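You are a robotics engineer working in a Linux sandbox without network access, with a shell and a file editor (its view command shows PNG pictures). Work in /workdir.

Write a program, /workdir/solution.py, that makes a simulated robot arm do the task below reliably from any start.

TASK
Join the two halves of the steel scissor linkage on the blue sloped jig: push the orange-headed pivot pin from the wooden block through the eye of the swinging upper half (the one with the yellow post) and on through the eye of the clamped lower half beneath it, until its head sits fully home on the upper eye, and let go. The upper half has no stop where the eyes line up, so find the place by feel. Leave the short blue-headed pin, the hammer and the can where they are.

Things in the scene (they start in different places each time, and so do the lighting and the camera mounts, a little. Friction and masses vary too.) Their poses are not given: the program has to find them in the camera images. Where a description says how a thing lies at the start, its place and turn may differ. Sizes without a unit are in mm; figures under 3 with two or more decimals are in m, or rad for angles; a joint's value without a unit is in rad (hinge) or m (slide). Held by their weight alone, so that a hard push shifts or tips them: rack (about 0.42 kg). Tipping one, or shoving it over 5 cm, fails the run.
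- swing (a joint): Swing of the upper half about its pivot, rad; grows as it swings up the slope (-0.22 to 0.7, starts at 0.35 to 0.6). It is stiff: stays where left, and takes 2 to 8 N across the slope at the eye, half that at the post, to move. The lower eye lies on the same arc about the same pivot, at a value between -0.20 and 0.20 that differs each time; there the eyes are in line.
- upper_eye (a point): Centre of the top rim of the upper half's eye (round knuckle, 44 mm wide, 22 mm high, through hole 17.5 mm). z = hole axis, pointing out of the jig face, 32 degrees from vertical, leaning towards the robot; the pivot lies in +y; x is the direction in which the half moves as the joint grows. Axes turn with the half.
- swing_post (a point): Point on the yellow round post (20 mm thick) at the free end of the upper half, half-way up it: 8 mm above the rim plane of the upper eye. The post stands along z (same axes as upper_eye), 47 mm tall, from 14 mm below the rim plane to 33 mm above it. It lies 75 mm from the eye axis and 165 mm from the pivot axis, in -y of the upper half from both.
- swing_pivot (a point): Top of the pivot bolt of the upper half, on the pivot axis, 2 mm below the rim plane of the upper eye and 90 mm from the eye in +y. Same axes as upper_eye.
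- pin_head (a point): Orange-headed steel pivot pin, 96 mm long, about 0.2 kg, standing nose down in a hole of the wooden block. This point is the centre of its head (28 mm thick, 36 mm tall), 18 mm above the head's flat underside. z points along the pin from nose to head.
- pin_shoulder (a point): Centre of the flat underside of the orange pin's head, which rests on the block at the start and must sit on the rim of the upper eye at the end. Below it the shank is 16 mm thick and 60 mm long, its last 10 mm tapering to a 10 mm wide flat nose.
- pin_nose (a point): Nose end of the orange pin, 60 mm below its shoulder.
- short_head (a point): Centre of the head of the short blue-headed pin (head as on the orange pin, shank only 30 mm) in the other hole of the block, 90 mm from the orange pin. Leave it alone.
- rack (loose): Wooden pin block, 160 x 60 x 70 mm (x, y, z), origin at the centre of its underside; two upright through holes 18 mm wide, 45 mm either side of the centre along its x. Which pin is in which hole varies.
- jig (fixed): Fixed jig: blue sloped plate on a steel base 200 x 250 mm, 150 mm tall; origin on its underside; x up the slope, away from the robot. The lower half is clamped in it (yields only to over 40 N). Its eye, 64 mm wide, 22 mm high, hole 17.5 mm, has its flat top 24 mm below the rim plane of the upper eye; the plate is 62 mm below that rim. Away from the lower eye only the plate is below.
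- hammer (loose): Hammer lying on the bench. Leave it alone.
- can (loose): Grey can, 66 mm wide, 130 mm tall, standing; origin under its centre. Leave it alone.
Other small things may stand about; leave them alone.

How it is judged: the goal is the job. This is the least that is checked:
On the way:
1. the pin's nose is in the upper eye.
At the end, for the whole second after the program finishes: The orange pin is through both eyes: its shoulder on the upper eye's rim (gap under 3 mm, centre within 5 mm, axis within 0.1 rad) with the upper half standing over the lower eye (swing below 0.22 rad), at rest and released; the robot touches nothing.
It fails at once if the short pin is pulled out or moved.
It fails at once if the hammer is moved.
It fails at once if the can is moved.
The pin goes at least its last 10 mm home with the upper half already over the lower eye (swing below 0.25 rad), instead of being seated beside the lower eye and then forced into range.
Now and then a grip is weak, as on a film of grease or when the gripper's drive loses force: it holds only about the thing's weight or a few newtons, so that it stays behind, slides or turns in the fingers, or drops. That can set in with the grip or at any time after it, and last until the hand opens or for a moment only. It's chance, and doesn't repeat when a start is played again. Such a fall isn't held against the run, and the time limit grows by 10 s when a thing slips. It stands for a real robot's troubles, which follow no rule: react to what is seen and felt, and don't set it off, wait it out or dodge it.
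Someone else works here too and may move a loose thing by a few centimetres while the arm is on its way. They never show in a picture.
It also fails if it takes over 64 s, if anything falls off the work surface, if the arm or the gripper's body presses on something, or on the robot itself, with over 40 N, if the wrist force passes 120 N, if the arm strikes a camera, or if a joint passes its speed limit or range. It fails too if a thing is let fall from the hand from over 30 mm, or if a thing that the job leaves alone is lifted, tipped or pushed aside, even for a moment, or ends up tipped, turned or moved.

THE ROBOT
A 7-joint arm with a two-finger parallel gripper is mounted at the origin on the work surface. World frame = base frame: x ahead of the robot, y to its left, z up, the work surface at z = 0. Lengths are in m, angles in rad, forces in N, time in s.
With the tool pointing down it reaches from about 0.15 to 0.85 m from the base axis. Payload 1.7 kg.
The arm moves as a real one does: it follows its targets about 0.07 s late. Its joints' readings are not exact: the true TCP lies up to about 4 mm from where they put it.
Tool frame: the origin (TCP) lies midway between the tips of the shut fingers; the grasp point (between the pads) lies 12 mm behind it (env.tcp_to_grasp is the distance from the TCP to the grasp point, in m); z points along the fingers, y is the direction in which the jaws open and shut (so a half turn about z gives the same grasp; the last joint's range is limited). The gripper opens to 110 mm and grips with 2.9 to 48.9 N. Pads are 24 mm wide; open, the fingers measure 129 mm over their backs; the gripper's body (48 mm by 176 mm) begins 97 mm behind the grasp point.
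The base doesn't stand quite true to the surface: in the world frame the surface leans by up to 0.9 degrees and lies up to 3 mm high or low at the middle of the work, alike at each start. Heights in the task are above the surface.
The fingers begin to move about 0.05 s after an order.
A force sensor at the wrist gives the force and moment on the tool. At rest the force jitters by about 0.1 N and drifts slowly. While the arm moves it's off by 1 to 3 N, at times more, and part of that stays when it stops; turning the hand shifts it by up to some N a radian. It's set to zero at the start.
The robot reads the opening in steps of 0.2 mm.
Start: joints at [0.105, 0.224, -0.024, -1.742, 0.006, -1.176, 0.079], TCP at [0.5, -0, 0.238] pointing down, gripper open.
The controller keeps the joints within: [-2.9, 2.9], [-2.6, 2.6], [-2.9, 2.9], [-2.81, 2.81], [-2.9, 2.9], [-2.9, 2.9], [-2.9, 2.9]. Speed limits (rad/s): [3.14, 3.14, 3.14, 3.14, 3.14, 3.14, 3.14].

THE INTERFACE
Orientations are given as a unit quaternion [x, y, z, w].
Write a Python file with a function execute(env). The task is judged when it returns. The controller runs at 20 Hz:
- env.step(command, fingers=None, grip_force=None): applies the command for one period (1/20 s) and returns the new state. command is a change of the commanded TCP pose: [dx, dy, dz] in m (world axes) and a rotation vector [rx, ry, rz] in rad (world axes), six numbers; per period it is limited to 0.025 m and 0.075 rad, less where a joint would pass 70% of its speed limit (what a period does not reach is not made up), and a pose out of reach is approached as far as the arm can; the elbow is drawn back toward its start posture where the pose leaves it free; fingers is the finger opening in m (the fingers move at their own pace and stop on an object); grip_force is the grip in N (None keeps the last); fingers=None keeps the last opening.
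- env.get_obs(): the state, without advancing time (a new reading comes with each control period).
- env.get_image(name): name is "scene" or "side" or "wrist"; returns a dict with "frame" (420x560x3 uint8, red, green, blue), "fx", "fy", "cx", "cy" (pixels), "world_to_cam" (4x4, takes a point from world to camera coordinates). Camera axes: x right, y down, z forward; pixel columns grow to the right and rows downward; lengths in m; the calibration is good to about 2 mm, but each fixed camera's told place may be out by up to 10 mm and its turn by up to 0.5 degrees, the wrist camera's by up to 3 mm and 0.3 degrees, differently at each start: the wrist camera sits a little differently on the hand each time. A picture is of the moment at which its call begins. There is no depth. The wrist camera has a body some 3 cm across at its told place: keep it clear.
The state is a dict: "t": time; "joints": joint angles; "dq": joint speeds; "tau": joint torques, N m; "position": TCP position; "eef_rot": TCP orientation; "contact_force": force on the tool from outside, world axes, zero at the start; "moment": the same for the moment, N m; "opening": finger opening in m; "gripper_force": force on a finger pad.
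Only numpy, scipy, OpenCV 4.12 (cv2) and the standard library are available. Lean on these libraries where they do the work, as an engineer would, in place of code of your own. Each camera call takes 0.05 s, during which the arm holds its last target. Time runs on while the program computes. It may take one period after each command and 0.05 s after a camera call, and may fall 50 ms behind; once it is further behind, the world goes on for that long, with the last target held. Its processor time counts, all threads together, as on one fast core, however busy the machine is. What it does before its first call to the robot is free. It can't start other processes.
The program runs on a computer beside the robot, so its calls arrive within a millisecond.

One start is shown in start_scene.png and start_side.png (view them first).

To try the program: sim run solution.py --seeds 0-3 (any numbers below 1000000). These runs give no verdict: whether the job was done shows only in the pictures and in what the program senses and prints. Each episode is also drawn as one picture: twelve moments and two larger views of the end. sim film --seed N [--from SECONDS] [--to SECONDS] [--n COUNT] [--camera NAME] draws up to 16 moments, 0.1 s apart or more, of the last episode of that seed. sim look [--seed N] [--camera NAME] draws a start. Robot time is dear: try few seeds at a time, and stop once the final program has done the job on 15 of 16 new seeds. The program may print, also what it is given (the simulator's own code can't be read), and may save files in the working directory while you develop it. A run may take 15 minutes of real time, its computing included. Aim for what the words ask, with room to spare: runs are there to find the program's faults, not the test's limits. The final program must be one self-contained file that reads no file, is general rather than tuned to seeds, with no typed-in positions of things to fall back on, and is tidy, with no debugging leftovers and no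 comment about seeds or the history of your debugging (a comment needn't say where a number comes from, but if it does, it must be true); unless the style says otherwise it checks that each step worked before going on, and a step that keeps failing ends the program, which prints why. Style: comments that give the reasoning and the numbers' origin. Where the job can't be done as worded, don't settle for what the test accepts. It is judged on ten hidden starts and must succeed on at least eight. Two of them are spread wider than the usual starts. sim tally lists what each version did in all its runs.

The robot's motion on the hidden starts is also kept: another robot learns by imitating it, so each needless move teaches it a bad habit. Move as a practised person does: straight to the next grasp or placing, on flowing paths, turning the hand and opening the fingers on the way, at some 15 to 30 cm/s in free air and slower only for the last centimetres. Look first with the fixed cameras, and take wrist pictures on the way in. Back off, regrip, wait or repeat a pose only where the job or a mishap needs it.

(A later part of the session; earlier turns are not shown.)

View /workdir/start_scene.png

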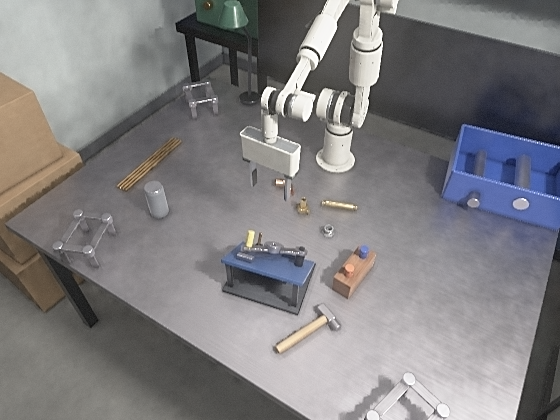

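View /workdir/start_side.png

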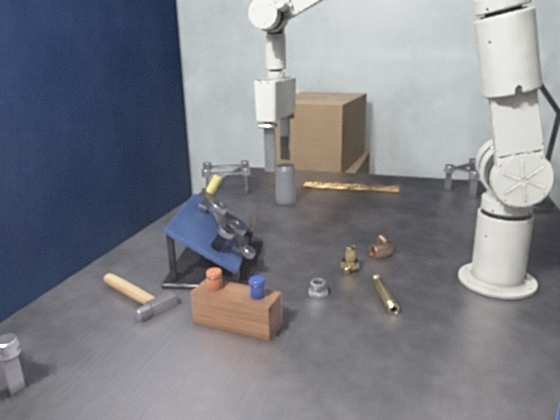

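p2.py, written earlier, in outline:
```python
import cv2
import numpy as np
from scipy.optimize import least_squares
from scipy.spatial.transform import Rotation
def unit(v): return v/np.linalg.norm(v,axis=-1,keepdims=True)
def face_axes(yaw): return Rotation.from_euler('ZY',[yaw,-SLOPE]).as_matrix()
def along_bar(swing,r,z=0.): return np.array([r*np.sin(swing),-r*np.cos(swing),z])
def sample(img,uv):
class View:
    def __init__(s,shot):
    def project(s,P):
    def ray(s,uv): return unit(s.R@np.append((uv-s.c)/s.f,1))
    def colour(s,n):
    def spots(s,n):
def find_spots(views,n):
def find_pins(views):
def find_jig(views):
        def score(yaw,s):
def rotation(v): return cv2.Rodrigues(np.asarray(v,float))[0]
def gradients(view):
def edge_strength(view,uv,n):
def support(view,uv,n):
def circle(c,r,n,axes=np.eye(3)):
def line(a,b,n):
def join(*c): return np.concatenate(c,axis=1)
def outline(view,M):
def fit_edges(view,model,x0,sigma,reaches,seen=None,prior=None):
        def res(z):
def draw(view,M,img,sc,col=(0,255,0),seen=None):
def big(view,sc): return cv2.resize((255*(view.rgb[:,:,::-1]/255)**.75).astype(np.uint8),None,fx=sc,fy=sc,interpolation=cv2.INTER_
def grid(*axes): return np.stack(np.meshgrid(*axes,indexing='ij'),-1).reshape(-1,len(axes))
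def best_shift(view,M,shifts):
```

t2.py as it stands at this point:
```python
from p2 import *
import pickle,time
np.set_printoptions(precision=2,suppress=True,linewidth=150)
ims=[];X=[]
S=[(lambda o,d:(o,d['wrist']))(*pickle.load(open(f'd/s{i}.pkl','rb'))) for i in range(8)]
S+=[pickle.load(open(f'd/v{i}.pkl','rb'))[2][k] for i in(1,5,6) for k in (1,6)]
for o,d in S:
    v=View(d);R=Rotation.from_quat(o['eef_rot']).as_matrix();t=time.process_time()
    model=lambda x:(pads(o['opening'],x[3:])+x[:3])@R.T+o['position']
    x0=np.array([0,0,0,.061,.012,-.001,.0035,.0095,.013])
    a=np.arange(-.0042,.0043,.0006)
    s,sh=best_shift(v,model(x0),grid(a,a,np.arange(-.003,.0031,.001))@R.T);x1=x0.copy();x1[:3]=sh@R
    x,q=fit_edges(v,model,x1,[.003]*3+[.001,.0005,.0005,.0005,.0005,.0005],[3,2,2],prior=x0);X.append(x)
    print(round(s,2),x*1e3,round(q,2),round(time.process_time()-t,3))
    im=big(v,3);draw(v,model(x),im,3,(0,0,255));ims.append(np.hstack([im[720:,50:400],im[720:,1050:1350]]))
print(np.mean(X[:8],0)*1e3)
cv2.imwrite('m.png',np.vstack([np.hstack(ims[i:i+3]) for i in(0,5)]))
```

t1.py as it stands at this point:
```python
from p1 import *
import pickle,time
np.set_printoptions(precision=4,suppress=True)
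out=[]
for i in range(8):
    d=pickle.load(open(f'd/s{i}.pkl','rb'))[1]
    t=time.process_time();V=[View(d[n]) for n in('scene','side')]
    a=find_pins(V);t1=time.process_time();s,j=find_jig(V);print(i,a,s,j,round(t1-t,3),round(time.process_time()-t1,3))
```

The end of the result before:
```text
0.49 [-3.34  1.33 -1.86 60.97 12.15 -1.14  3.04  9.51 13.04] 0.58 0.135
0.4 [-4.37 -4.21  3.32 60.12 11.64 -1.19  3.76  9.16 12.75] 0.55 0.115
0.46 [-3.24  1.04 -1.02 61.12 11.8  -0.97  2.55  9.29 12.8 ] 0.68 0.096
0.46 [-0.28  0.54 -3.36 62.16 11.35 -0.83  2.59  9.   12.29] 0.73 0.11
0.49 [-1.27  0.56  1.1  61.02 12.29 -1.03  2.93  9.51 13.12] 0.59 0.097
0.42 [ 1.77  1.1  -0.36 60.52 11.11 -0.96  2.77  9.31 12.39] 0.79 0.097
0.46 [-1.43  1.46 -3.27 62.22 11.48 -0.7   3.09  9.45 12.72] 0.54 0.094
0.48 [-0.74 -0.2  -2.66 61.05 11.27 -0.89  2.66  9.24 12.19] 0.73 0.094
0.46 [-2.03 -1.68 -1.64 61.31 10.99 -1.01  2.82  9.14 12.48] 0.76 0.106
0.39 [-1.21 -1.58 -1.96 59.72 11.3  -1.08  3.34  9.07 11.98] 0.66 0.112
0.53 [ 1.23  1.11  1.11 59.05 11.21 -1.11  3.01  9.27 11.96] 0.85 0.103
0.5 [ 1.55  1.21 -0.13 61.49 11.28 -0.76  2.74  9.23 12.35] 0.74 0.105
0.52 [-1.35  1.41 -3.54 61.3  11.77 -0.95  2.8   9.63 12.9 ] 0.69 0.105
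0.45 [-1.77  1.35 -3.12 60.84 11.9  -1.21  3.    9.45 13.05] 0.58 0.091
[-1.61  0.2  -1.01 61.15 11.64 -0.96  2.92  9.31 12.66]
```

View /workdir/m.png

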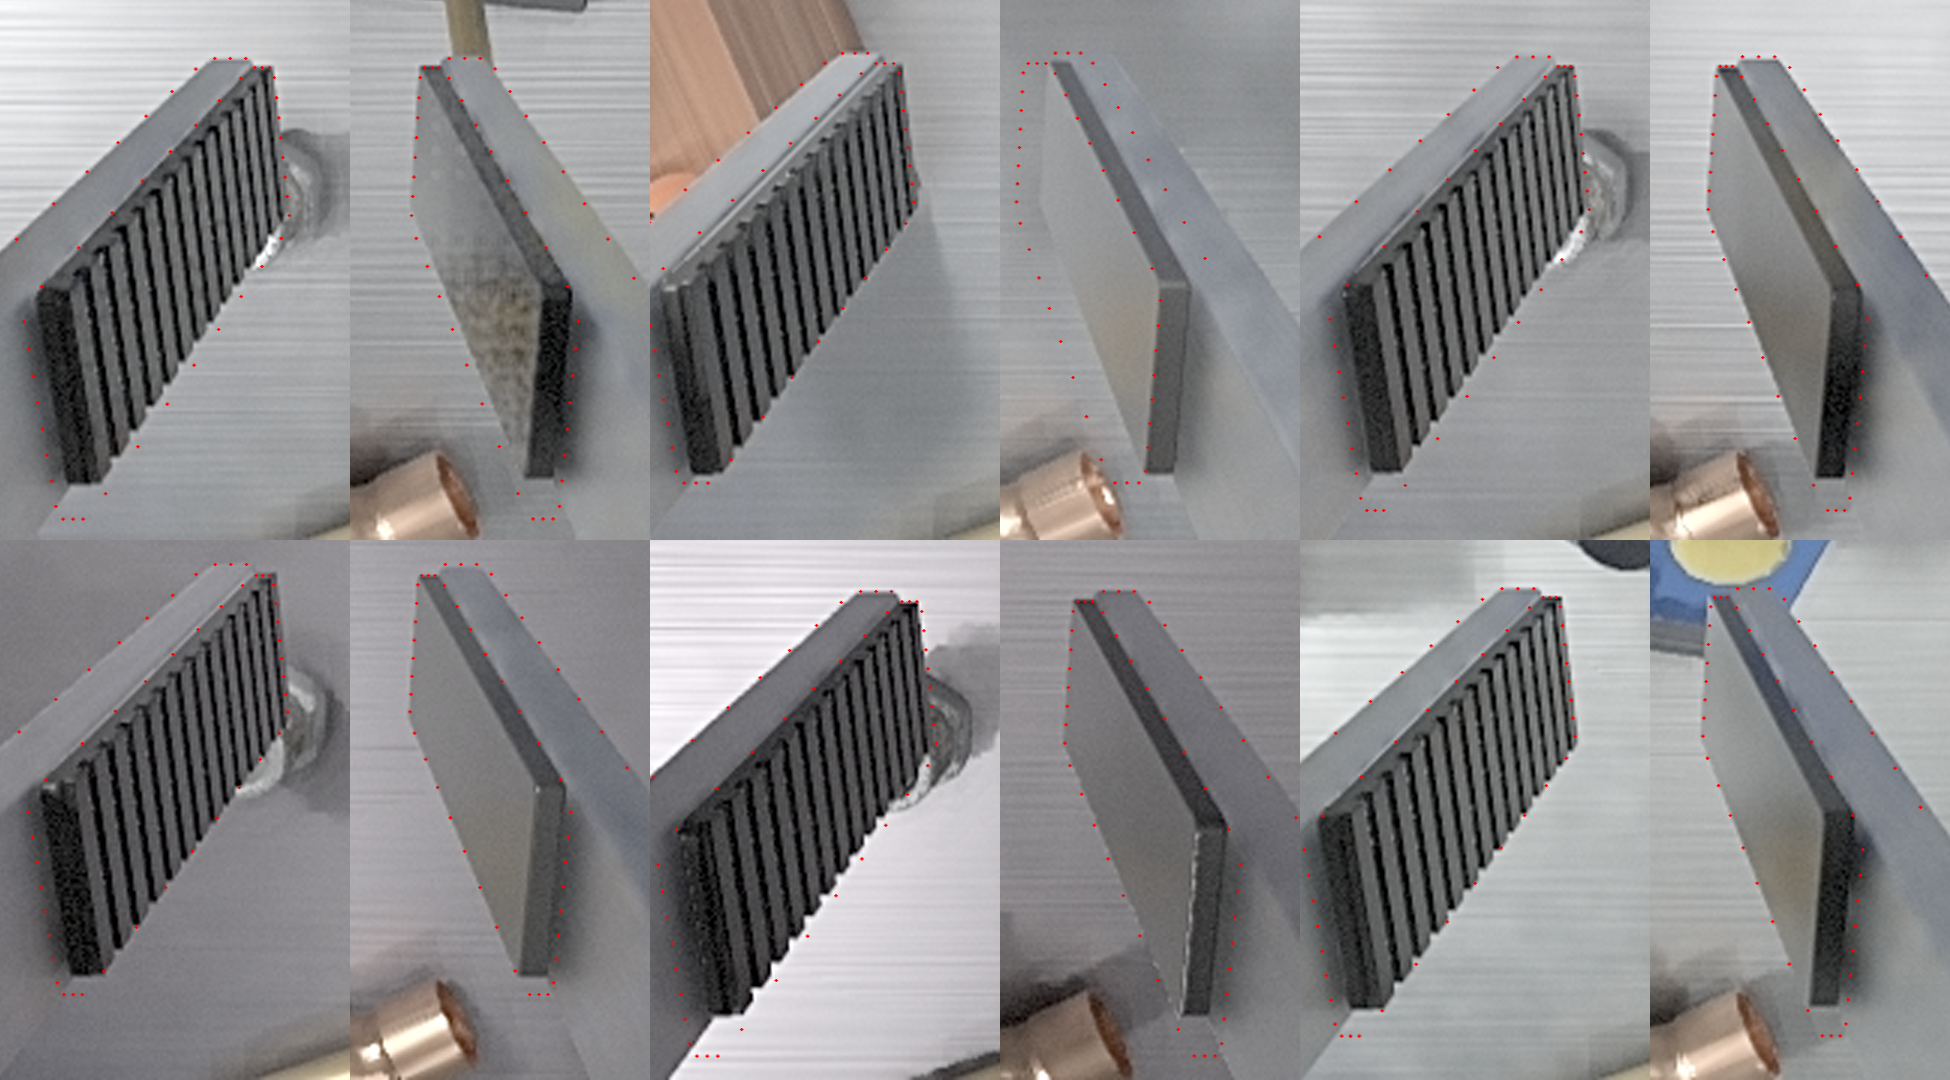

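```bash
cd /workdir; sed -i 's/x0=np.array(\[0,0,0,.061.*/x0=np.array([0,0,0,.058,.011,-.001,.0028,.0092,.012])/' t2.py; python3 t2.py
cat >> p2.py <<'E'
def jig_axes(x): return rotation([x[4],x[5],0])@rotation([0,0,x[3]])@rotation([0,-SLOPE,0])
UPPER=join(circle([0,-.09,0],.022,40),circle([0,-.09,0],.009,28),circle([0,-.165,.033],.01,20),
   *[line([s*.015,-a,-.014],[s*.015,-b,-.014],10) for s in(-1,1) for a,b in((.022,.065),(.115,.15))])
def plate(g):
    c=[[g[0],g[2],PLATE_Z],[g[1],g[2],PLATE_Z],[g[1],g[3],PLATE_Z],[g[0],g[3],PLATE_Z]]
    return join(*[line(c[i-1],c[i],20) for i in range(4)])
LOWER=join(circle([0,-.09,-.024],.032,48),circle([0,-.09,-.024],.009,20))
E
cat > t3.py <<'E'
from p2 import *
import pickle,time
np.set_printoptions(precision=1,suppress=True,linewidth=170)
cols=[]
for i,off in ((1,[-1.5,-1.6,-1.9]),(5,[1.3,1.1,1]),(6,[-1.5,1.4,-3])):
  j,pin,shots,_=pickle.load(open(f'd/v{i}.pkl','rb'));ims=[]
  for k in(0,1,2):
    o,d=shots[k];v=View(d);R=Rotation.from_quat(o['eef_rot']).as_matrix();v.o=v.o-R@np.array(off)/1e3
    m=lambda x:circle(x,.014,48);x0=np.r_[pin[:2],.106];a=np.arange(-.02,.02,.001)
    s,sh=best_shift(v,m(x0),grid(a,a,[0]));x,q=fit_edges(v,m,x0+sh,[.01]*3,[2,2]);print('pin',i,round(s,2),x*1e3,q)
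  for k in(3,4,5,6):
    o,d=shots[k];v=View(d);R=Rotation.from_quat(o['eef_rot']).as_matrix();v.o=v.o-R@np.array(off)/1e3;t=time.process_time()
    x0=np.r_[j[:4],0,0,j[4],0,PLATE_X,PLATE_Y];x0[2]=.137
    up=lambda x:UPPER@(jig_axes(x)@rotation([0,0,x[6]])).T+x[:3]
    pl=lambda x:plate(x[8:])@jig_axes(x).T+x[:3]
    lo=lambda x:LOWER@(jig_axes(x)@rotation([0,0,x[7]])).T+x[:3]
    a=np.arange(-.024,.0241,.0012)
    s,sh=best_shift(v,up(x0)[:,:68],grid(a,a,[0])@jig_axes(x0).T);x0[:3]+=sh
    sg=[.01,.01,.01,.05,.01,.01,.05,.05]+[.003]*4
    x,q=fit_edges(v,lambda x:join(up(x),pl(x)),x0,sg,[8,5,3])
    L=np.arange(-.23,.231,.008);sc=[support(v,*[a[None] for a in outline(v,lo(np.r_[x[:7],l]))]).mean() for l in L];x[7]=x0[7]=L[np.argmax(sc)]
    full=lambda x:join(up(x),pl(x),lo(x))
    x,q=fit_edges(v,full,x,sg,[2,2],prior=x0)
    print(i,round(s,2),round(max(sc),2),x*1e3,'eye',(x[:3]+jig_axes(x)@along_bar(x[6],.09))*1e3,round(q,2),round(time.process_time()-t,3))
    im=big(v,2);draw(v,full(x),im,2,(0,0,255));ims.append(im[:640,240:900])
  cols.append(np.vstack(ims[:2]))
cv2.imwrite('m.png',np.hstack(cols))
E
python3 t3.py
```

View /workdir/m.png

```text
0.65 [-2.16  1.37 -2.06 58.33 11.   -0.98  3.01  9.43 11.95] 0.82 0.125
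0.51 [-1.83 -1.5  -1.43 58.37 10.71 -0.92  3.08  9.44 12.27] 0.77 0.119
0.66 [-2.45  0.92 -1.15 57.84 10.91 -1.06  2.71  9.25 12.02] 0.85 0.098
0.66 [-0.25  0.51 -2.45 58.31 10.96 -1.04  2.96  9.21 11.9 ] 0.89 0.104
0.66 [ 0.08  0.54  0.91 58.25 10.94 -0.91  2.93  9.3  11.89] 0.86 0.094
0.61 [ 1.84  1.06 -0.35 57.85 11.04 -0.98  2.79  9.44 12.1 ] 0.94 0.096
0.58 [-0.68  1.36 -3.25 58.27 10.66 -0.98  3.17  9.42 11.94] 0.81 0.097
0.64 [-0.7  -0.27 -2.15 57.96 10.89 -0.98  2.98  9.41 11.86] 0.88 0.096
0.61 [-2.02 -1.61 -1.22 58.1  10.82 -1.2   2.98  9.21 12.23] 0.85 0.091
0.54 [-1.14 -1.53 -1.95 57.62 11.43 -1.17  3.1   8.97 11.79] 0.74 0.086
0.71 [ 1.39  1.1   0.83 58.3  10.99 -0.83  3.06  9.29 11.85] 0.91 0.099
0.71 [ 1.56  1.15  0.4  58.39 10.89 -0.91  3.1   9.42 12.09] 0.94 0.099
0.66 [-0.58  1.38 -3.13 58.37 10.81 -0.91  2.89  9.74 11.96] 0.88 0.094
0.61 [-0.64  1.35 -3.31 58.31 10.72 -1.02  3.07  9.27 12.03] 0.93 0.103
[-0.77  0.5  -1.49 58.15 10.89 -0.98  2.95  9.36 11.99]
pin 1 0.61 [395.1 188.5 101.7] 0.8958333333333334
pin 1 0.64 [395.4 186.9 106.9] 0.7708333333333334
pin 1 0.62 [394.7 189.5  98.1] 0.9166666666666666
1 0.56 0.48 [ 507.5  -61.   130.6  267.5   18.8   14.7  473.1  178.7  -65.9  114.  -207.    39.8] eye [ 562.5 -129.4  150.2] 0.65 0.15
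1 0.58 0.5 [ 507.4  -60.   130.7  311.5    8.9   10.6  431.   133.   -64.3  113.4 -211.9   40.5] eye [ 563.  -128.3  149.4] 0.56 0.14
1 0.46 0.48 [ 506.3  -61.5  131.7  322.5    8.    -2.9  419.5  122.5  -67.   112.7 -207.    41. ] eye [ 561.7 -129.8  150.8] 0.51 0.147
1 0.53 0.47 [ 507.5  -61.   131.1  265.3   15.5   13.9  470.1  176.6  -66.2  113.7 -210.1   40.1] eye [ 562.2 -129.7  150.8] 0.75 0.145
pin 5 0.68 [522.8 392.8 104.8] 0.8958333333333334
pin 5 0.66 [523.5 394.  101.9] 0.8333333333333334
pin 5 0.69 [522.8 393.1 102.6] 0.875
5 0.65 0.82 [ 621.6  -93.1  126.7 -142.3    5.4    7.4  571.4 -183.7  -67.4  114.1 -207.    41.5] eye [ 651.9 -174.   151.8] 0.76 0.136
5 0.71 0.83 [ 620.7  -92.5  129.1 -136.4    9.6    2.3  567.5 -184.   -67.6  113.3 -210.5   40. ] eye [ 651.  -173.5  153.9] 0.8 0.135
5 0.63 0.78 [ 620.4  -92.7  127.9 -141.9    4.6    5.7  572.5 -178.9  -66.9  114.3 -207.    41.1] eye [ 650.7 -173.6  153.2] 0.7 0.134
5 0.69 0.82 [ 621.1  -93.1  129.2 -139.4    8.5    9.1  568.8 -181.4  -66.9  114.1 -209.6   40.6] eye [ 651.6 -174.1  154. ] 0.84 0.136
pin 6 0.61 [398.6 366.1 111.1] 0.8958333333333334
pin 6 0.6 [398.5 367.2 106.6] 0.8125
pin 6 0.62 [398.9 369.5 102.5] 0.9375
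6 0.69 0.73 [ 687.6  106.3  123.5 -219.6   -0.7   -4.7  511.5  -55.3  -68.3  115.6 -207.    43. ] eye [706.8  21.6 147. ] 0.75 0.139
6 0.65 0.65 [ 686.4  107.5  126.4 -218.6    2.6   -0.1  507.7  -51.6  -67.2  115.3 -211.7   42. ] eye [705.6  22.6 149.4] 0.76 0.138
6 0.61 0.69 [ 686.   106.4  125.9 -219.7   -1.8   -7.7  510.5  -55.   -68.4  114.9 -207.    42.6] eye [705.1  21.7 149.5] 0.66 0.145
6 0.64 0.68 [ 685.4  106.9  126.8 -216.2    4.4    0.4  513.9  -48.   -67.1  115.5 -210.9   41.2] eye [705.3  22.2 149.8] 0.83 0.163
```

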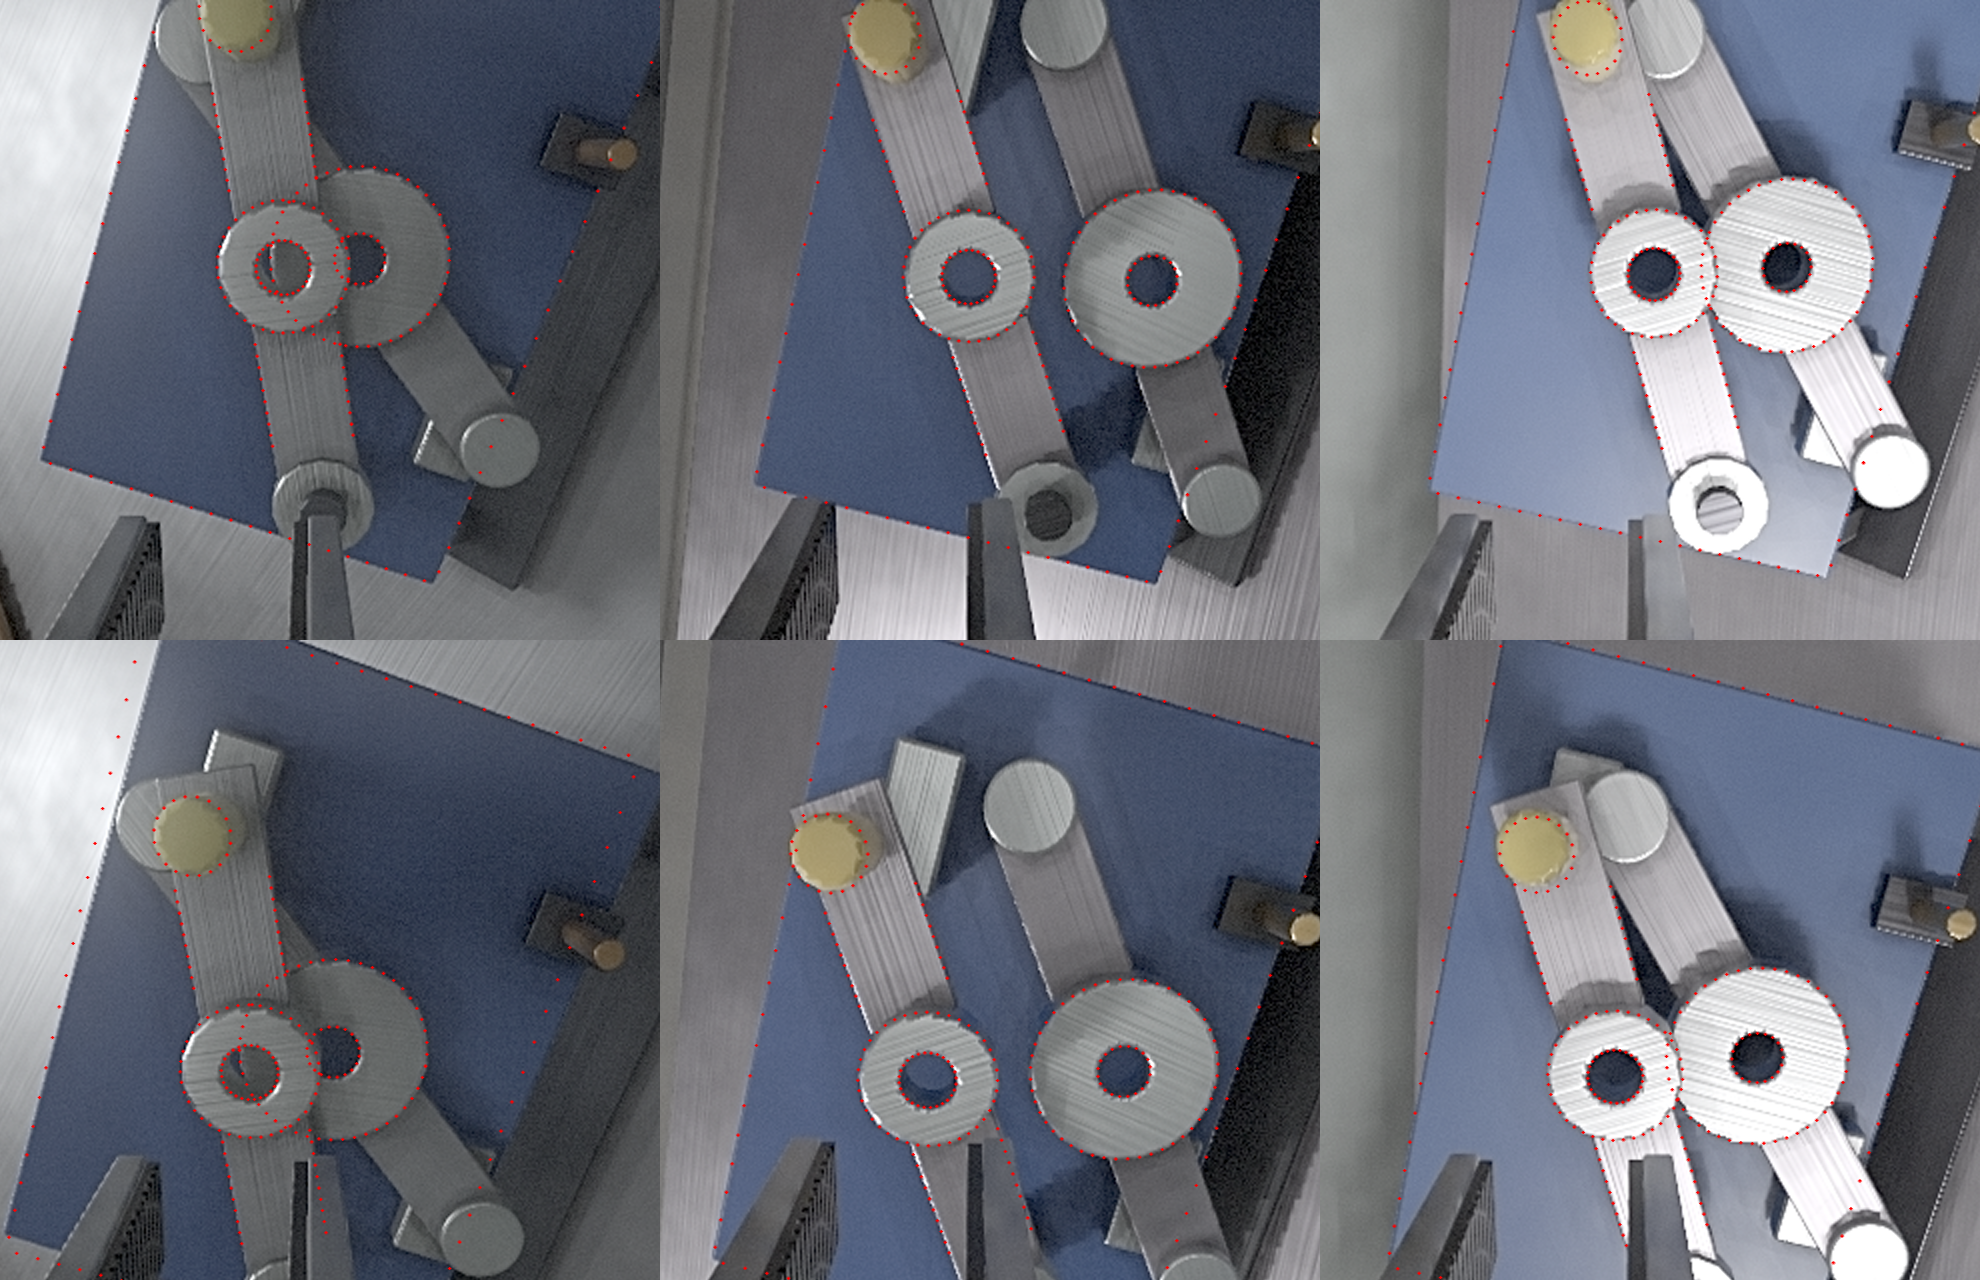

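```bash
cd /workdir; cat > a_vision.py <<'E'
"""Pin the two halves of the scissor linkage together.

The fixed cameras give the pin and the jig to about 15 mm. Wrist pictures taken on the way in
bring that to 1 or 2 mm, inside the 3.75 mm that the pin's taper forgives. The pin then serves as
a drift: with its nose in the upper eye it swings the upper half down the slope, feels for the
lower hole and is pushed home.

Units are m, rad, N and s. Sizes come from the task text unless a comment says otherwise.
"""
import cv2
import numpy as np
from scipy.optimize import least_squares
from scipy.spatial.transform import Rotation

cv2.setNumThreads(1)  # processor time counts over all threads, so more of them gain nothing

X, Y, Z = np.eye(3)
PERIOD = 0.05

HEAD_RADIUS, HEAD_LENGTH = 0.014, 0.036
SHANK_RADIUS, SHANK_LENGTH = 0.008, 0.060
NOSE_RADIUS, TAPER = 0.005, 0.010
PIN_LENGTH = HEAD_LENGTH + SHANK_LENGTH
BLOCK_HEIGHT, PIN_SPACING = 0.070, 0.090

# The face frame has its origin on the pivot axis in the upper eye's rim plane, x up the slope
# and z out of the face.
SLOPE = np.radians(32)
EYE_ARM, POST_ARM = 0.090, 0.165
LOWER_DEPTH, PLATE_DEPTH = 0.024, 0.062
# Measured in wrist pictures: the plate's corners in the face frame, the bar's half width, and
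# the height of the post's middle above the bench at a middling start swing.
PLATE = np.array([[-0.0665, -0.210, -PLATE_DEPTH], [0.114, -0.210, -PLATE_DEPTH],
                  [0.114, 0.0405, -PLATE_DEPTH], [-0.0665, 0.0405, -PLATE_DEPTH]])
BAR_HALF_WIDTH = 0.015
POST_HEIGHT = 0.18


class Failure(Exception):
    """A step cannot be done; the message says why."""


# ---------------------------------------------------------------------------------- geometry

def norm(v):
    return float(np.linalg.norm(v))


def unit(v):
    return v / np.linalg.norm(v, axis=-1, keepdims=True)


def across(v, axis):
    """The part of v at right angles to a unit axis."""
    return v - (v @ axis) * axis


def capped(v, limit):
    return v * min(1.0, limit / max(norm(v), 1e-12))


def rotation(rotvec):
    return cv2.Rodrigues(np.asarray(rotvec, float))[0]


def turn_between(start, end):
    return Rotation.from_matrix(end @ start.T).as_rotvec()


def frame(z, x):
    """Axes with the given z, and x as near to the given one as that allows."""
    x = unit(across(x, z))
    return np.column_stack([x, np.cross(z, x), z])


def grid(*axes):
    return np.stack(np.meshgrid(*axes, indexing="ij"), -1).reshape(-1, len(axes))


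# An edge model is an array (2, n, 3): n points, and the same points a tiny step further along
# their edges, from which the edges' directions in a picture follow.

def circle(centre, radius, count, start=0.0, span=2 * np.pi):
    a = start + (np.arange(count) + 0.5) * span / count
    a = np.stack([a, a + 1e-3])[..., None]
    return centre + radius * (np.cos(a) * X + np.sin(a) * Y)


def line(a, b, count):
    t = (np.arange(count) + 0.5) / count
    return a + np.stack([t, t + 1e-3])[..., None] * np.subtract(b, a)


def join(*models):
    return np.concatenate(models, axis=1)


class Jig:
    """Pose of the linkage: pivot (3 numbers), yaw, lean (2), swing, and the lower eye's swing."""

    RIM = join(circle(-EYE_ARM * Y, 0.022, 36), circle(-EYE_ARM * Y, 0.009, 24))
    BAR = join(circle([0, -POST_ARM, 0.033], 0.010, 20),
               *[line([x, -near, -0.014], [x, -far, -0.014], 10)
                 for x in (-BAR_HALF_WIDTH, BAR_HALF_WIDTH)
                 for near, far in ((0.022, 0.065), (0.115, 0.150))])
    LOWER = join(circle([0, -EYE_ARM, -LOWER_DEPTH], 0.032, 48),
                 circle([0, -EYE_ARM, -LOWER_DEPTH], 0.009, 20))
    BORDER = join(*[line(PLATE[i - 1], PLATE[i], 20) for i in range(4)])

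    def __init__(self, values):
        self.values = np.array(values, float)
        self.pivot = self.values[:3]
        yaw, lean_x, lean_y, self.swing, self.lower = self.values[3:]
        self.axes = rotation([lean_x, lean_y, 0]) @ rotation(yaw * Z) @ rotation(-SLOPE * Y)
        self.normal = self.axes[:, 2]

    def swung(self, swing):
        """Axes of the upper half at this swing."""
        return self.axes @ rotation(swing * Z)

    def place(self, points, swing):
        return points @ self.swung(swing).T + self.pivot

    def eye(self, swing=None):
        return self.place(-EYE_ARM * Y, self.swing if swing is None else swing)

    def edges(self):
        return join(self.place(join(self.RIM, self.BAR), self.swing),
                    self.place(self.BORDER, 0.0), self.place(self.LOWER, self.lower))


# ---------------------------------------------------------------------------------- pictures

def sample(image, pixels):
    """Bilinear values at pixels (..., n, 2); zero outside the picture."""
    where = pixels.reshape(-1, pixels.shape[-2], 2).astype(np.float32)
    values = cv2.remap(image, where, None, cv2.INTER_LINEAR)
    return values.reshape(pixels.shape[:-1] + image.shape[2:])


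class View:
    """One picture with its camera. `tick` is called between the longer computations, so that
    the arm can keep moving while the picture is worked on."""

    def __init__(self, shot, shift=0.0, tick=lambda: None):
        self.rgb = cv2.split(cv2.GaussianBlur(shot["frame"].astype(np.float32), (0, 0), 0.8))
        self.total = sum(self.rgb) + 30  # the 30 keeps noise in dark areas from reading as colour
        self.focal = np.array([shot["fx"], shot["fy"]])
        self.centre = np.array([shot["cx"], shot["cy"]])
        pose = np.linalg.inv(shot["world_to_cam"])
        self.axes, self.origin = pose[:3, :3], pose[:3, 3] + shift
        self.tick = tick
        self.cache = {}

    def project(self, points):
        local = (points - self.origin) @ self.axes
        return local[..., :2] / np.maximum(local[..., 2:], 1e-3) * self.focal + self.centre

    def ray(self, pixel):
        return unit(self.axes @ np.append((pixel - self.centre) / self.focal, 1))

    def outline(self, model):
        """Pixels of an edge model, and the unit normals of its edges there."""
        here, further = self.project(model)
        return here, unit(further - here)[:, ::-1] * [1, -1]

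    def colour(self, name):
        """How strongly each pixel has the colour, whatever its brightness. The weights set
        orange apart from wood and cardboard, and yellow from brass."""
        if name not in self.cache:
            r, g, b = self.rgb
            if name == "blue":
                excess = b - r
            elif name == "orange":
                excess = 1.5 * (r - g - 0.6 * np.abs(g - b))
            else:
                excess = 1.5 * (g - b - np.abs(r - g))
            self.cache[name] = np.maximum(excess / self.total, 0)
        return self.cache[name]

    def spots(self, name, size):
        """Patches of a colour about `size` pixels wide as (pixel, contrast), strongest first."""
        image = self.colour(name)
        inner, outer = int(0.6 * size) | 1, int(2.2 * size) | 1
        contrast = cv2.blur(image, (inner, inner)) - cv2.blur(image, (outer, outer))
        peak = contrast == cv2.dilate(contrast, np.ones((int(size) | 1,) * 2, np.uint8))
        rows, cols = np.nonzero(peak & (contrast > 0.015))
        order = np.argsort(-contrast[rows, cols])[:25]
        return [(np.array([cols[i], rows[i]], float), contrast[rows[i], cols[i]]) for i in order]

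    def edge_strength(self, pixels, normals):
        """Change of log brightness and of hue across the given edges, less that along them."""
        if "tensor" not in self.cache:
            r, g, b = self.rgb
            layers = np.log(self.total + 30), 4 * (b - r) / self.total, 6 * (r - g) / self.total
            slopes = [[cv2.Sobel(layer, cv2.CV_32F, i, 1 - i, scale=1 / 8) for i in (1, 0)]
                      for layer in layers]
            self.cache["tensor"] = [sum(s[i] * s[j] for s in slopes)
                                    for i, j in ((0, 0), (0, 1), (1, 1))]
        uu, uv, vv = (sample(part, pixels) for part in self.cache["tensor"])
        u, v = normals[..., 0], normals[..., 1]
        square = np.abs(uu * u * u + 2 * uv * u * v + vv * v * v)
        return np.maximum(np.sqrt(square) - np.sqrt(np.abs(uu + vv - square)), 0)

    def support(self, model, shifts=np.zeros((1, 3))):
        """How well the picture bears out the model at each shift, 0 to 1. Strength saturates,
        so a few glints cannot outvote a faint but complete outline."""
        normals = self.outline(model)[1]
        strength = self.edge_strength(self.project(model[0] + shifts[:, None]), normals)
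        return (strength / (strength + 0.05)).mean(1)

    def fit(self, model, start, spread, reaches, usable=True, prior=None):
        """Pull model(values) onto the nearest edges, searched within each reach (pixels) in turn.
        `spread` says how far each value may stray from `prior`. Returns the values and the share
        of the usable points that end within a pixel of an edge."""
        values, spread = np.array(start, float), np.array(spread)
        prior = values if prior is None else prior
        for reach in reaches:
            pixels, normals = self.outline(model(values))
            steps = np.arange(-reach, reach + 0.1, 0.5)
            strength = self.edge_strength(pixels + steps[:, None, None] * normals, normals)
            peak = (strength[1:-1] >= strength[:-2]) & (strength[1:-1] >= strength[2:])
            nearness = np.exp(-0.5 * (steps[1:-1, None] / reach) ** 2)
            best, index = (strength[1:-1] * peak * nearness).argmax(0), np.arange(len(pixels))
            before, top, after = (strength[best + i, index] for i in range(3))
            offset = steps[best + 1] + 0.25 * (after - before) / (2 * top - before - after + 1e-6)
            inside = usable & np.all((pixels > 0) & (pixels < self.total.shape[::-1]), axis=1)
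            found = inside & peak[best, index] & (top > 0.02)
            targets, normals = (pixels + offset[:, None] * normals)[found], normals[found]

            def residuals(scaled):
                miss = self.project(model(prior + scaled * spread)[0][found]) - targets
                miss = (miss * normals).sum(1)
                # A Cauchy loss on the edges only: wrong matches lose their pull, the prior not.
                return np.r_[np.sign(miss) * np.sqrt(np.log1p((miss / 0.8) ** 2)), scaled]

            result = least_squares(residuals, (values - prior) / spread, max_nfev=5)
            values = prior + result.x * spread
        self.tick()
        return values, (np.abs(result.fun[:-len(values)]) < 1).sum() / max(inside.sum(), 1)


def triangulate_spots(views, colour):
    """Small patches of a colour that both fixed cameras see within the arm's reach, as
    (contrast, point, pixels), strongest first."""
    first, second = [[(pixel, contrast, view.ray(pixel))
                      for pixel, contrast in view.spots(colour, 11)] for view in views]
    base = views[1].origin - views[0].origin
    found = []
    for pixel_a, contrast_a, ray_a in first:
        for pixel_b, contrast_b, ray_b in second:
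            cosine = ray_a @ ray_b
            range_a = (base @ ray_a - cosine * (base @ ray_b)) / (1 - cosine ** 2)
            a = views[0].origin + range_a * ray_a
            b = views[1].origin + (range_a * cosine - base @ ray_b) * ray_b
            # Each ray can be some 20 mm out (10 mm and 0.5 degrees at over a metre).
            if norm(a - b) < 0.04 and 0.15 < norm(a[:2]) < 0.95:
                found.append((np.sqrt(contrast_a * contrast_b), (a + b) / 2, (pixel_a, pixel_b)))
    return sorted(found, key=lambda spot: -spot[0])


def find_heads(views):
    """Tops of the orange and the blue head: two spots at head height, a hole spacing apart."""
    orange, blue = ([spot for spot in triangulate_spots(views, colour)
                     if abs(spot[1][2] - BLOCK_HEIGHT - HEAD_LENGTH / 2) < 0.035]
                    for colour in ("orange", "blue"))
    pairs = [(o[0] * b[0], o[1], b[1]) for o in orange for b in blue
             if abs(norm((o[1] - b[1])[:2]) - PIN_SPACING) < 0.025]
    if not pairs:
        return None
    return [np.r_[head[:2], BLOCK_HEIGHT + HEAD_LENGTH]
            for head in max(pairs, key=lambda pair: pair[0])[1:]]


def find_jig(views):
    """Rough pose of the jig: the yellow post fixes one point, and yaw and swing are those at
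    which the plate's outline has blue inside and none outside."""
    slab = np.vstack([PLATE, PLATE - 0.010 * Z])  # about 10 mm thick in the pictures
    along = np.linspace(0.05, 0.95, 12)[:, None, None]

    def trial(post, pixels, yaw, swing):
        jig = Jig([0, 0, 0, yaw, 0, 0, swing, 0])
        jig.pivot += post - jig.place(np.array([0, -POST_ARM, 0.010]), swing)
        score = 0.0
        for view, pixel in zip(views, pixels):
            # Drawing the plate relative to the post's own pixel cancels the camera's error.
            corners = view.project(jig.place(slab, 0.0)) + pixel - view.project(post)
            hull = cv2.convexHull(corners.astype(np.float32))[:, 0]
            sides = np.roll(hull, -1, 0) - hull
            points, out = hull + along * sides, 2.5 * unit(sides)[:, ::-1] * [1, -1]
            blue = view.colour("blue")
            score += np.average((sample(blue, points - out) - sample(blue, points + out)).mean(0),
                                weights=np.linalg.norm(sides, axis=1))
        return score, jig

    def best(trials):
        return max(trials, key=lambda t: t[0], default=(0.0, None))

    posts = [s for s in triangulate_spots(views, "yellow") if abs(s[1][2] - POST_HEIGHT) < 0.045]
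    coarse = grid(np.arange(-0.9, 0.91, 0.075), [0.39, 0.475, 0.56])
    fine = grid(*[np.linspace(-0.04, 0.04, 5)] * 2)
    results = []
    for _, post, pixels in posts[:2]:
        angles = best(trial(post, pixels, *a) for a in coarse)[1].values[[3, 6]]
        results.append(best(trial(post, pixels, *a) for a in angles + fine))
    score, jig = best(results)
    return jig if score > 0.04 else None


def find_camera_shift(view, tcp, axes, opening):
    """Error of the wrist camera's told place, in tool axes, from where it sees the fingers."""
    # Measured in wrist pictures: the pad's half width, ends and thickness, the finger's half width.
    half, tip, heel, pad, finger = 0.0109, -0.001, -0.0582, 0.003, 0.012
    parts = []
    for side in (-1, 1):
        face, root, back = side * (opening / 2 + np.array([0, pad, 0.0095]))
        parts += [line([-half, face, tip], [half, face, tip], 8),
                  line([-half, face, tip], [-half, face, heel], 8),
                  line([half, root, tip], [half, root, heel], 8),
                  line([-half, root, heel], [half, root, heel], 8),
                  line([-half, face, heel], [-half, root, heel], 3),
                  line([half, face, tip], [half, root, tip], 3),
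                  line([finger, back, 0], [finger, back, heel], 8),
                  line([finger, root, 0], [finger, back, 0], 3)]
    fingers = join(*parts) @ axes.T + tcp
    sideways = np.linspace(-0.0042, 0.0042, 15)  # 3 mm plus 0.3 degrees at the fingers' range
    shifts = grid(sideways, sideways, np.linspace(-0.004, 0.003, 8)) @ axes.T
    start = shifts[view.support(fingers, shifts).argmax()]
    shift, share = view.fit(lambda v: fingers + v, start, [0.003] * 3, (2, 2))
    return -shift @ axes if share > 0.5 else np.zeros(3)


def find_head_top(view, expected, axes, reach):
    """Centre of the top of the orange head, looked for within `reach` of where it is expected.
    The head faces along the z of `axes`. None if it is not there."""
    def rim(centre):
        return circle(0, HEAD_RADIUS, 40) @ axes.T + centre

    size = 2 * HEAD_RADIUS * view.focal[0] / norm(expected - view.origin)
    shifts = grid(*[np.arange(-0.012, 0.0121, 0.0008)] * 2, [0]) @ axes.T
    trials = []
    for pixel, _ in view.spots("orange", size)[:4]:
        ray = view.ray(pixel)
        centre = view.origin + ray * ((expected - view.origin) @ axes[:, 2]) / (ray @ axes[:, 2])
        if norm(centre - expected) < reach + 0.012:
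            support = view.support(rim(centre), shifts)
            trials.append((support.max(), centre + shifts[support.argmax()]))
    view.tick()
    support, start = max(trials, key=lambda t: t[0], default=(0.0, None))
    if support < 0.35:
        return None
    top, share = view.fit(rim, start, [0.01, 0.01, 0.002], (2, 2))
    return top if share > 0.55 else None


def refine_jig(view, jig, hidden):
    """The jig's pose from a wrist picture, or None. Hand and pin cover the polygon `hidden`.
    Each unknown is scanned on the part that shows it alone; then all are fitted together."""
    def clear(model):
        return np.array([cv2.pointPolygonTest(hidden, tuple(pixel), False) < 0
                         for pixel in view.project(model[0])])

    def scan(model, angles):
        return max(angles, key=lambda angle: view.support(model(angle))[0])

    # The upper eye's two rims, within twice the fixed cameras' usual error.
    shifts = grid(*[np.arange(-0.03, 0.0301, 0.0012)] * 2, [0]) @ jig.axes.T
    rim = jig.place(Jig.RIM, jig.swing)
    shift = shifts[view.support(rim, shifts).argmax()]
    view.tick()
    eye = jig.eye() + view.fit(lambda v: rim + v, shift, [0.007] * 3, (2, 2), clear(rim + shift))[0]
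    # The bar's direction about the eye, then the plate's turn about the pivot.
    swing = scan(lambda a: jig.place(Jig.BAR, a) + eye - jig.eye(a),
                 jig.swing + np.arange(-0.15, 0.151, 0.01))
    bar = jig.swung(swing)[:, 1]

    def with_yaw(yaw):
        level = Jig([0, 0, 0, yaw, 0, 0, 0, 0])
        angle = np.arctan2(-bar @ level.axes[:, 0], bar @ level.axes[:, 1])
        return Jig(np.r_[eye - level.eye(angle), yaw, 0, 0, angle, 0])

    jig = with_yaw(scan(lambda a: with_yaw(a).place(Jig.BORDER, 0.0),
                        jig.values[3] + np.arange(-0.16, 0.161, 0.008)))
    view.tick()
    spread = [0.01] * 3 + [0.05, 0.006, 0.006, 0.05, 0.05]
    usable = clear(jig.edges())
    usable[-Jig.LOWER.shape[1]:] = False
    jig = Jig(view.fit(lambda v: Jig(v).edges(), jig.values, spread, (7, 4), usable)[0])
    jig.values[7] = scan(lambda a: jig.place(Jig.LOWER, a), np.arange(-0.23, 0.231, 0.008))
    values, share = view.fit(lambda v: Jig(v).edges(), jig.values, spread, (3, 2),
                             clear(Jig(jig.values).edges()))
    return Jig(values) if share > 0.55 else None
E
cat > t4.py <<'E'
from a_vision import *
import pickle,time
np.set_printoptions(precision=1,suppress=True,linewidth=170)
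T=[0,[]]
def tick():
    t=time.process_time();T[1].append(int((t-T[0])*1e3));T[0]=t
of=View.fit
def fit(*a,**k):
    r=of(*a,**k);T[1].append(round(float(r[1]),2));return r
View.fit=fit
for i in range(8):
  o,d=pickle.load(open(f'd/s{i}.pkl','rb'));R=Rotation.from_quat(o['eef_rot']).as_matrix();t=time.process_time()
  V=[View(d[n]) for n in('scene','side')];h=find_heads(V);j=find_jig(V);sh=find_camera_shift(View(d['wrist']),o['position'],R,o['opening'])
  print(i,h[0]*1e3,j.values*1e3,sh*1e3,time.process_time()-t)
  if i not in(1,5,6):continue
  shots=pickle.load(open(f'd/v{i}.pkl','rb'))[2]
  for k,(o,d) in enumerate(shots):
    R=Rotation.from_quat(o['eef_rot']).as_matrix();T[:]=time.process_time(),[];v=View(d,R@sh,tick)
    if k<3: r=find_head_top(v,h[0],np.eye(3),.08);print('   pin',r is not None and r*1e3,T[1])
    else: r=refine_jig(v,j,np.float32([[190,255],[290,255],[320,420],[90,420]]));print('   jig',r and (r.values*1e3,r.eye()*1e3),T[1])
E
python3 t4.py
```

```text
0 [626.5 278.9 106. ] [498.8  48.  129.2 -55.    0.    0.  540.    0. ] [ 2.1 -1.4  2.2] 0.22131898900000002
1 [400.3 188.  106. ] [501.1 -66.3 124.7 375.    0.    0.  430.    0. ] [1.6 1.5 1.7] 0.14176474900000002
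   pin [395.3 187.9 104.8] [30, 7, 0.7]
   pin [395.4 186.8 106.9] [31, 6, 0.8]
   pin [395.4 188.3 103.5] [24, 6, 0.93]
   jig (array([508.1, -60.4, 129.5, 263.7,  14.1,   8.6, 471.9, 176. ]), array([ 562.6, -129. ,  149.8])) [41, 6, 0.62, 14, 23, 0.77, 30, 0.74]
   jig (array([507.7, -60.5, 130.9, 265.2,  13.3,  12.6, 471. , 177.2]), array([ 562.4, -129.1,  150.9])) [34, 5, 0.67, 13, 20, 0.79, 26, 0.73]
   jig (array([507.4, -60.6, 129.9, 263.8,  17.1,   4.8, 474.1, 177.9]), array([ 562. , -129.2,  150.3])) [38, 5, 0.62, 14, 23, 0.71, 28, 0.75]
   jig (array([507.8, -60.8, 130.7, 263.7,  13.6,  14.5, 470.9, 176.3]), array([ 562.4, -129.5,  150.6])) [42, 6, 0.67, 14, 21, 0.82, 28, 0.76]
2 [614.3 321.3 106. ] [ 571.3   97.4  138.9 -245.     0.     0.   410.     0. ] [ 2.8 -1.   0.4] 0.12792739600000003
3 [404.2 322.8 106. ] [543.1   6.5 140.8  40.    0.    0.  370.    0. ] [ 0.3 -0.5  2.5] 0.1302640420000003
4 [587.3 295.5 106. ] [ 600.1   25.2  132.1 -265.     0.     0.   515.     0. ] [ 0.  -0.5 -1. ] 0.13520017899999992
5 [520.1 384.8 106. ] [ 624.4  -99.7  123.8 -130.     0.     0.   580.     0. ] [-1.7 -1.1 -0.2] 0.13644185900000005
   pin [522.7 392.6 105.7] [27, 7, 0.85]
   pin [523.2 393.5 103. ] [31, 6, 0.82]
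   pin [522.7 392.8 104.6] [26, 7, 0.88]
   jig (array([ 620.8,  -92.7,  127.4, -140.9,    9.5,    6.8,  573.5, -176.4]), array([ 651.4, -173.6,  152.3])) [44, 6, 0.77, 14, 21, 0.7, 30, 0.85]
   jig (array([ 620.7,  -92.2,  128.4, -138.9,    8.2,    8.4,  570.1, -177. ]), array([ 651.2, -173.2,  153.2])) [36, 5, 0.87, 15, 26, 0.75, 38, 0.83]
   jig (array([ 620.7,  -92.4,  126.9, -137.9,    7. ,   -0. ,  571.5, -183.7]), array([ 651.2, -173.2,  152.2])) [46, 7, 0.68, 15, 25, 0.61, 35, 0.75]
   jig (array([ 621.4,  -93.1,  128.2, -138.3,    9.6,   10.1,  567.4, -184.1]), array([ 651.8, -174.1,  152.8])) [43, 8, 0.82, 17, 28, 0.8, 36, 0.86]
6 [405.5 365.3 106. ] [ 688.3  106.2  138.9 -225.     0.     0.   515.     0. ] [ 0.6 -1.4  3.7] 0.14266347900000032
   pin [398.7 368.  107.3] [42, 11, 0.88]
   pin [398.5 366.7 105.5] [28, 7, 0.65]
   pin [398.7 368.8 105.8] [33, 7, 0.78]
   jig (array([ 684.8,  107.3,  128.6, -219.1,    0.4,   -4.3,  509.7,  -44.7]), array([703.9,  22.5, 152. ])) [34, 9, 0.85, 24, 20, 0.79, 48, 0.78]
   jig (array([ 685.4,  107.8,  129.2, -220.2,    0.4,    1.9,  502.7,  -47.3]), array([704.1,  22.8, 152.1])) [44, 5, 0.78, 23, 26, 0.72, 33, 0.73]
   jig (array([ 684.5,  107.4,  129. , -218.6,    2.5,   -3.7,  508. ,  -47. ]), array([703.6,  22.5, 152.1])) [39, 7, 0.77, 17, 27, 0.65, 32, 0.7]
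   jig (array([ 684.4,  107. ,  127.9, -214.6,    1.1,   -4.6,  509.6,  -50.8]), array([703.9,  22.3, 151.1])) [39, 6, 0.88, 15, 25, 0.8, 36, 0.8]
7 [540.7 251.7 106. ] [ 476.    96.6  145.5 -150.     0.     0.   495.     0. ] [0.8 0.3 1.9] 0.16982329199999935
```

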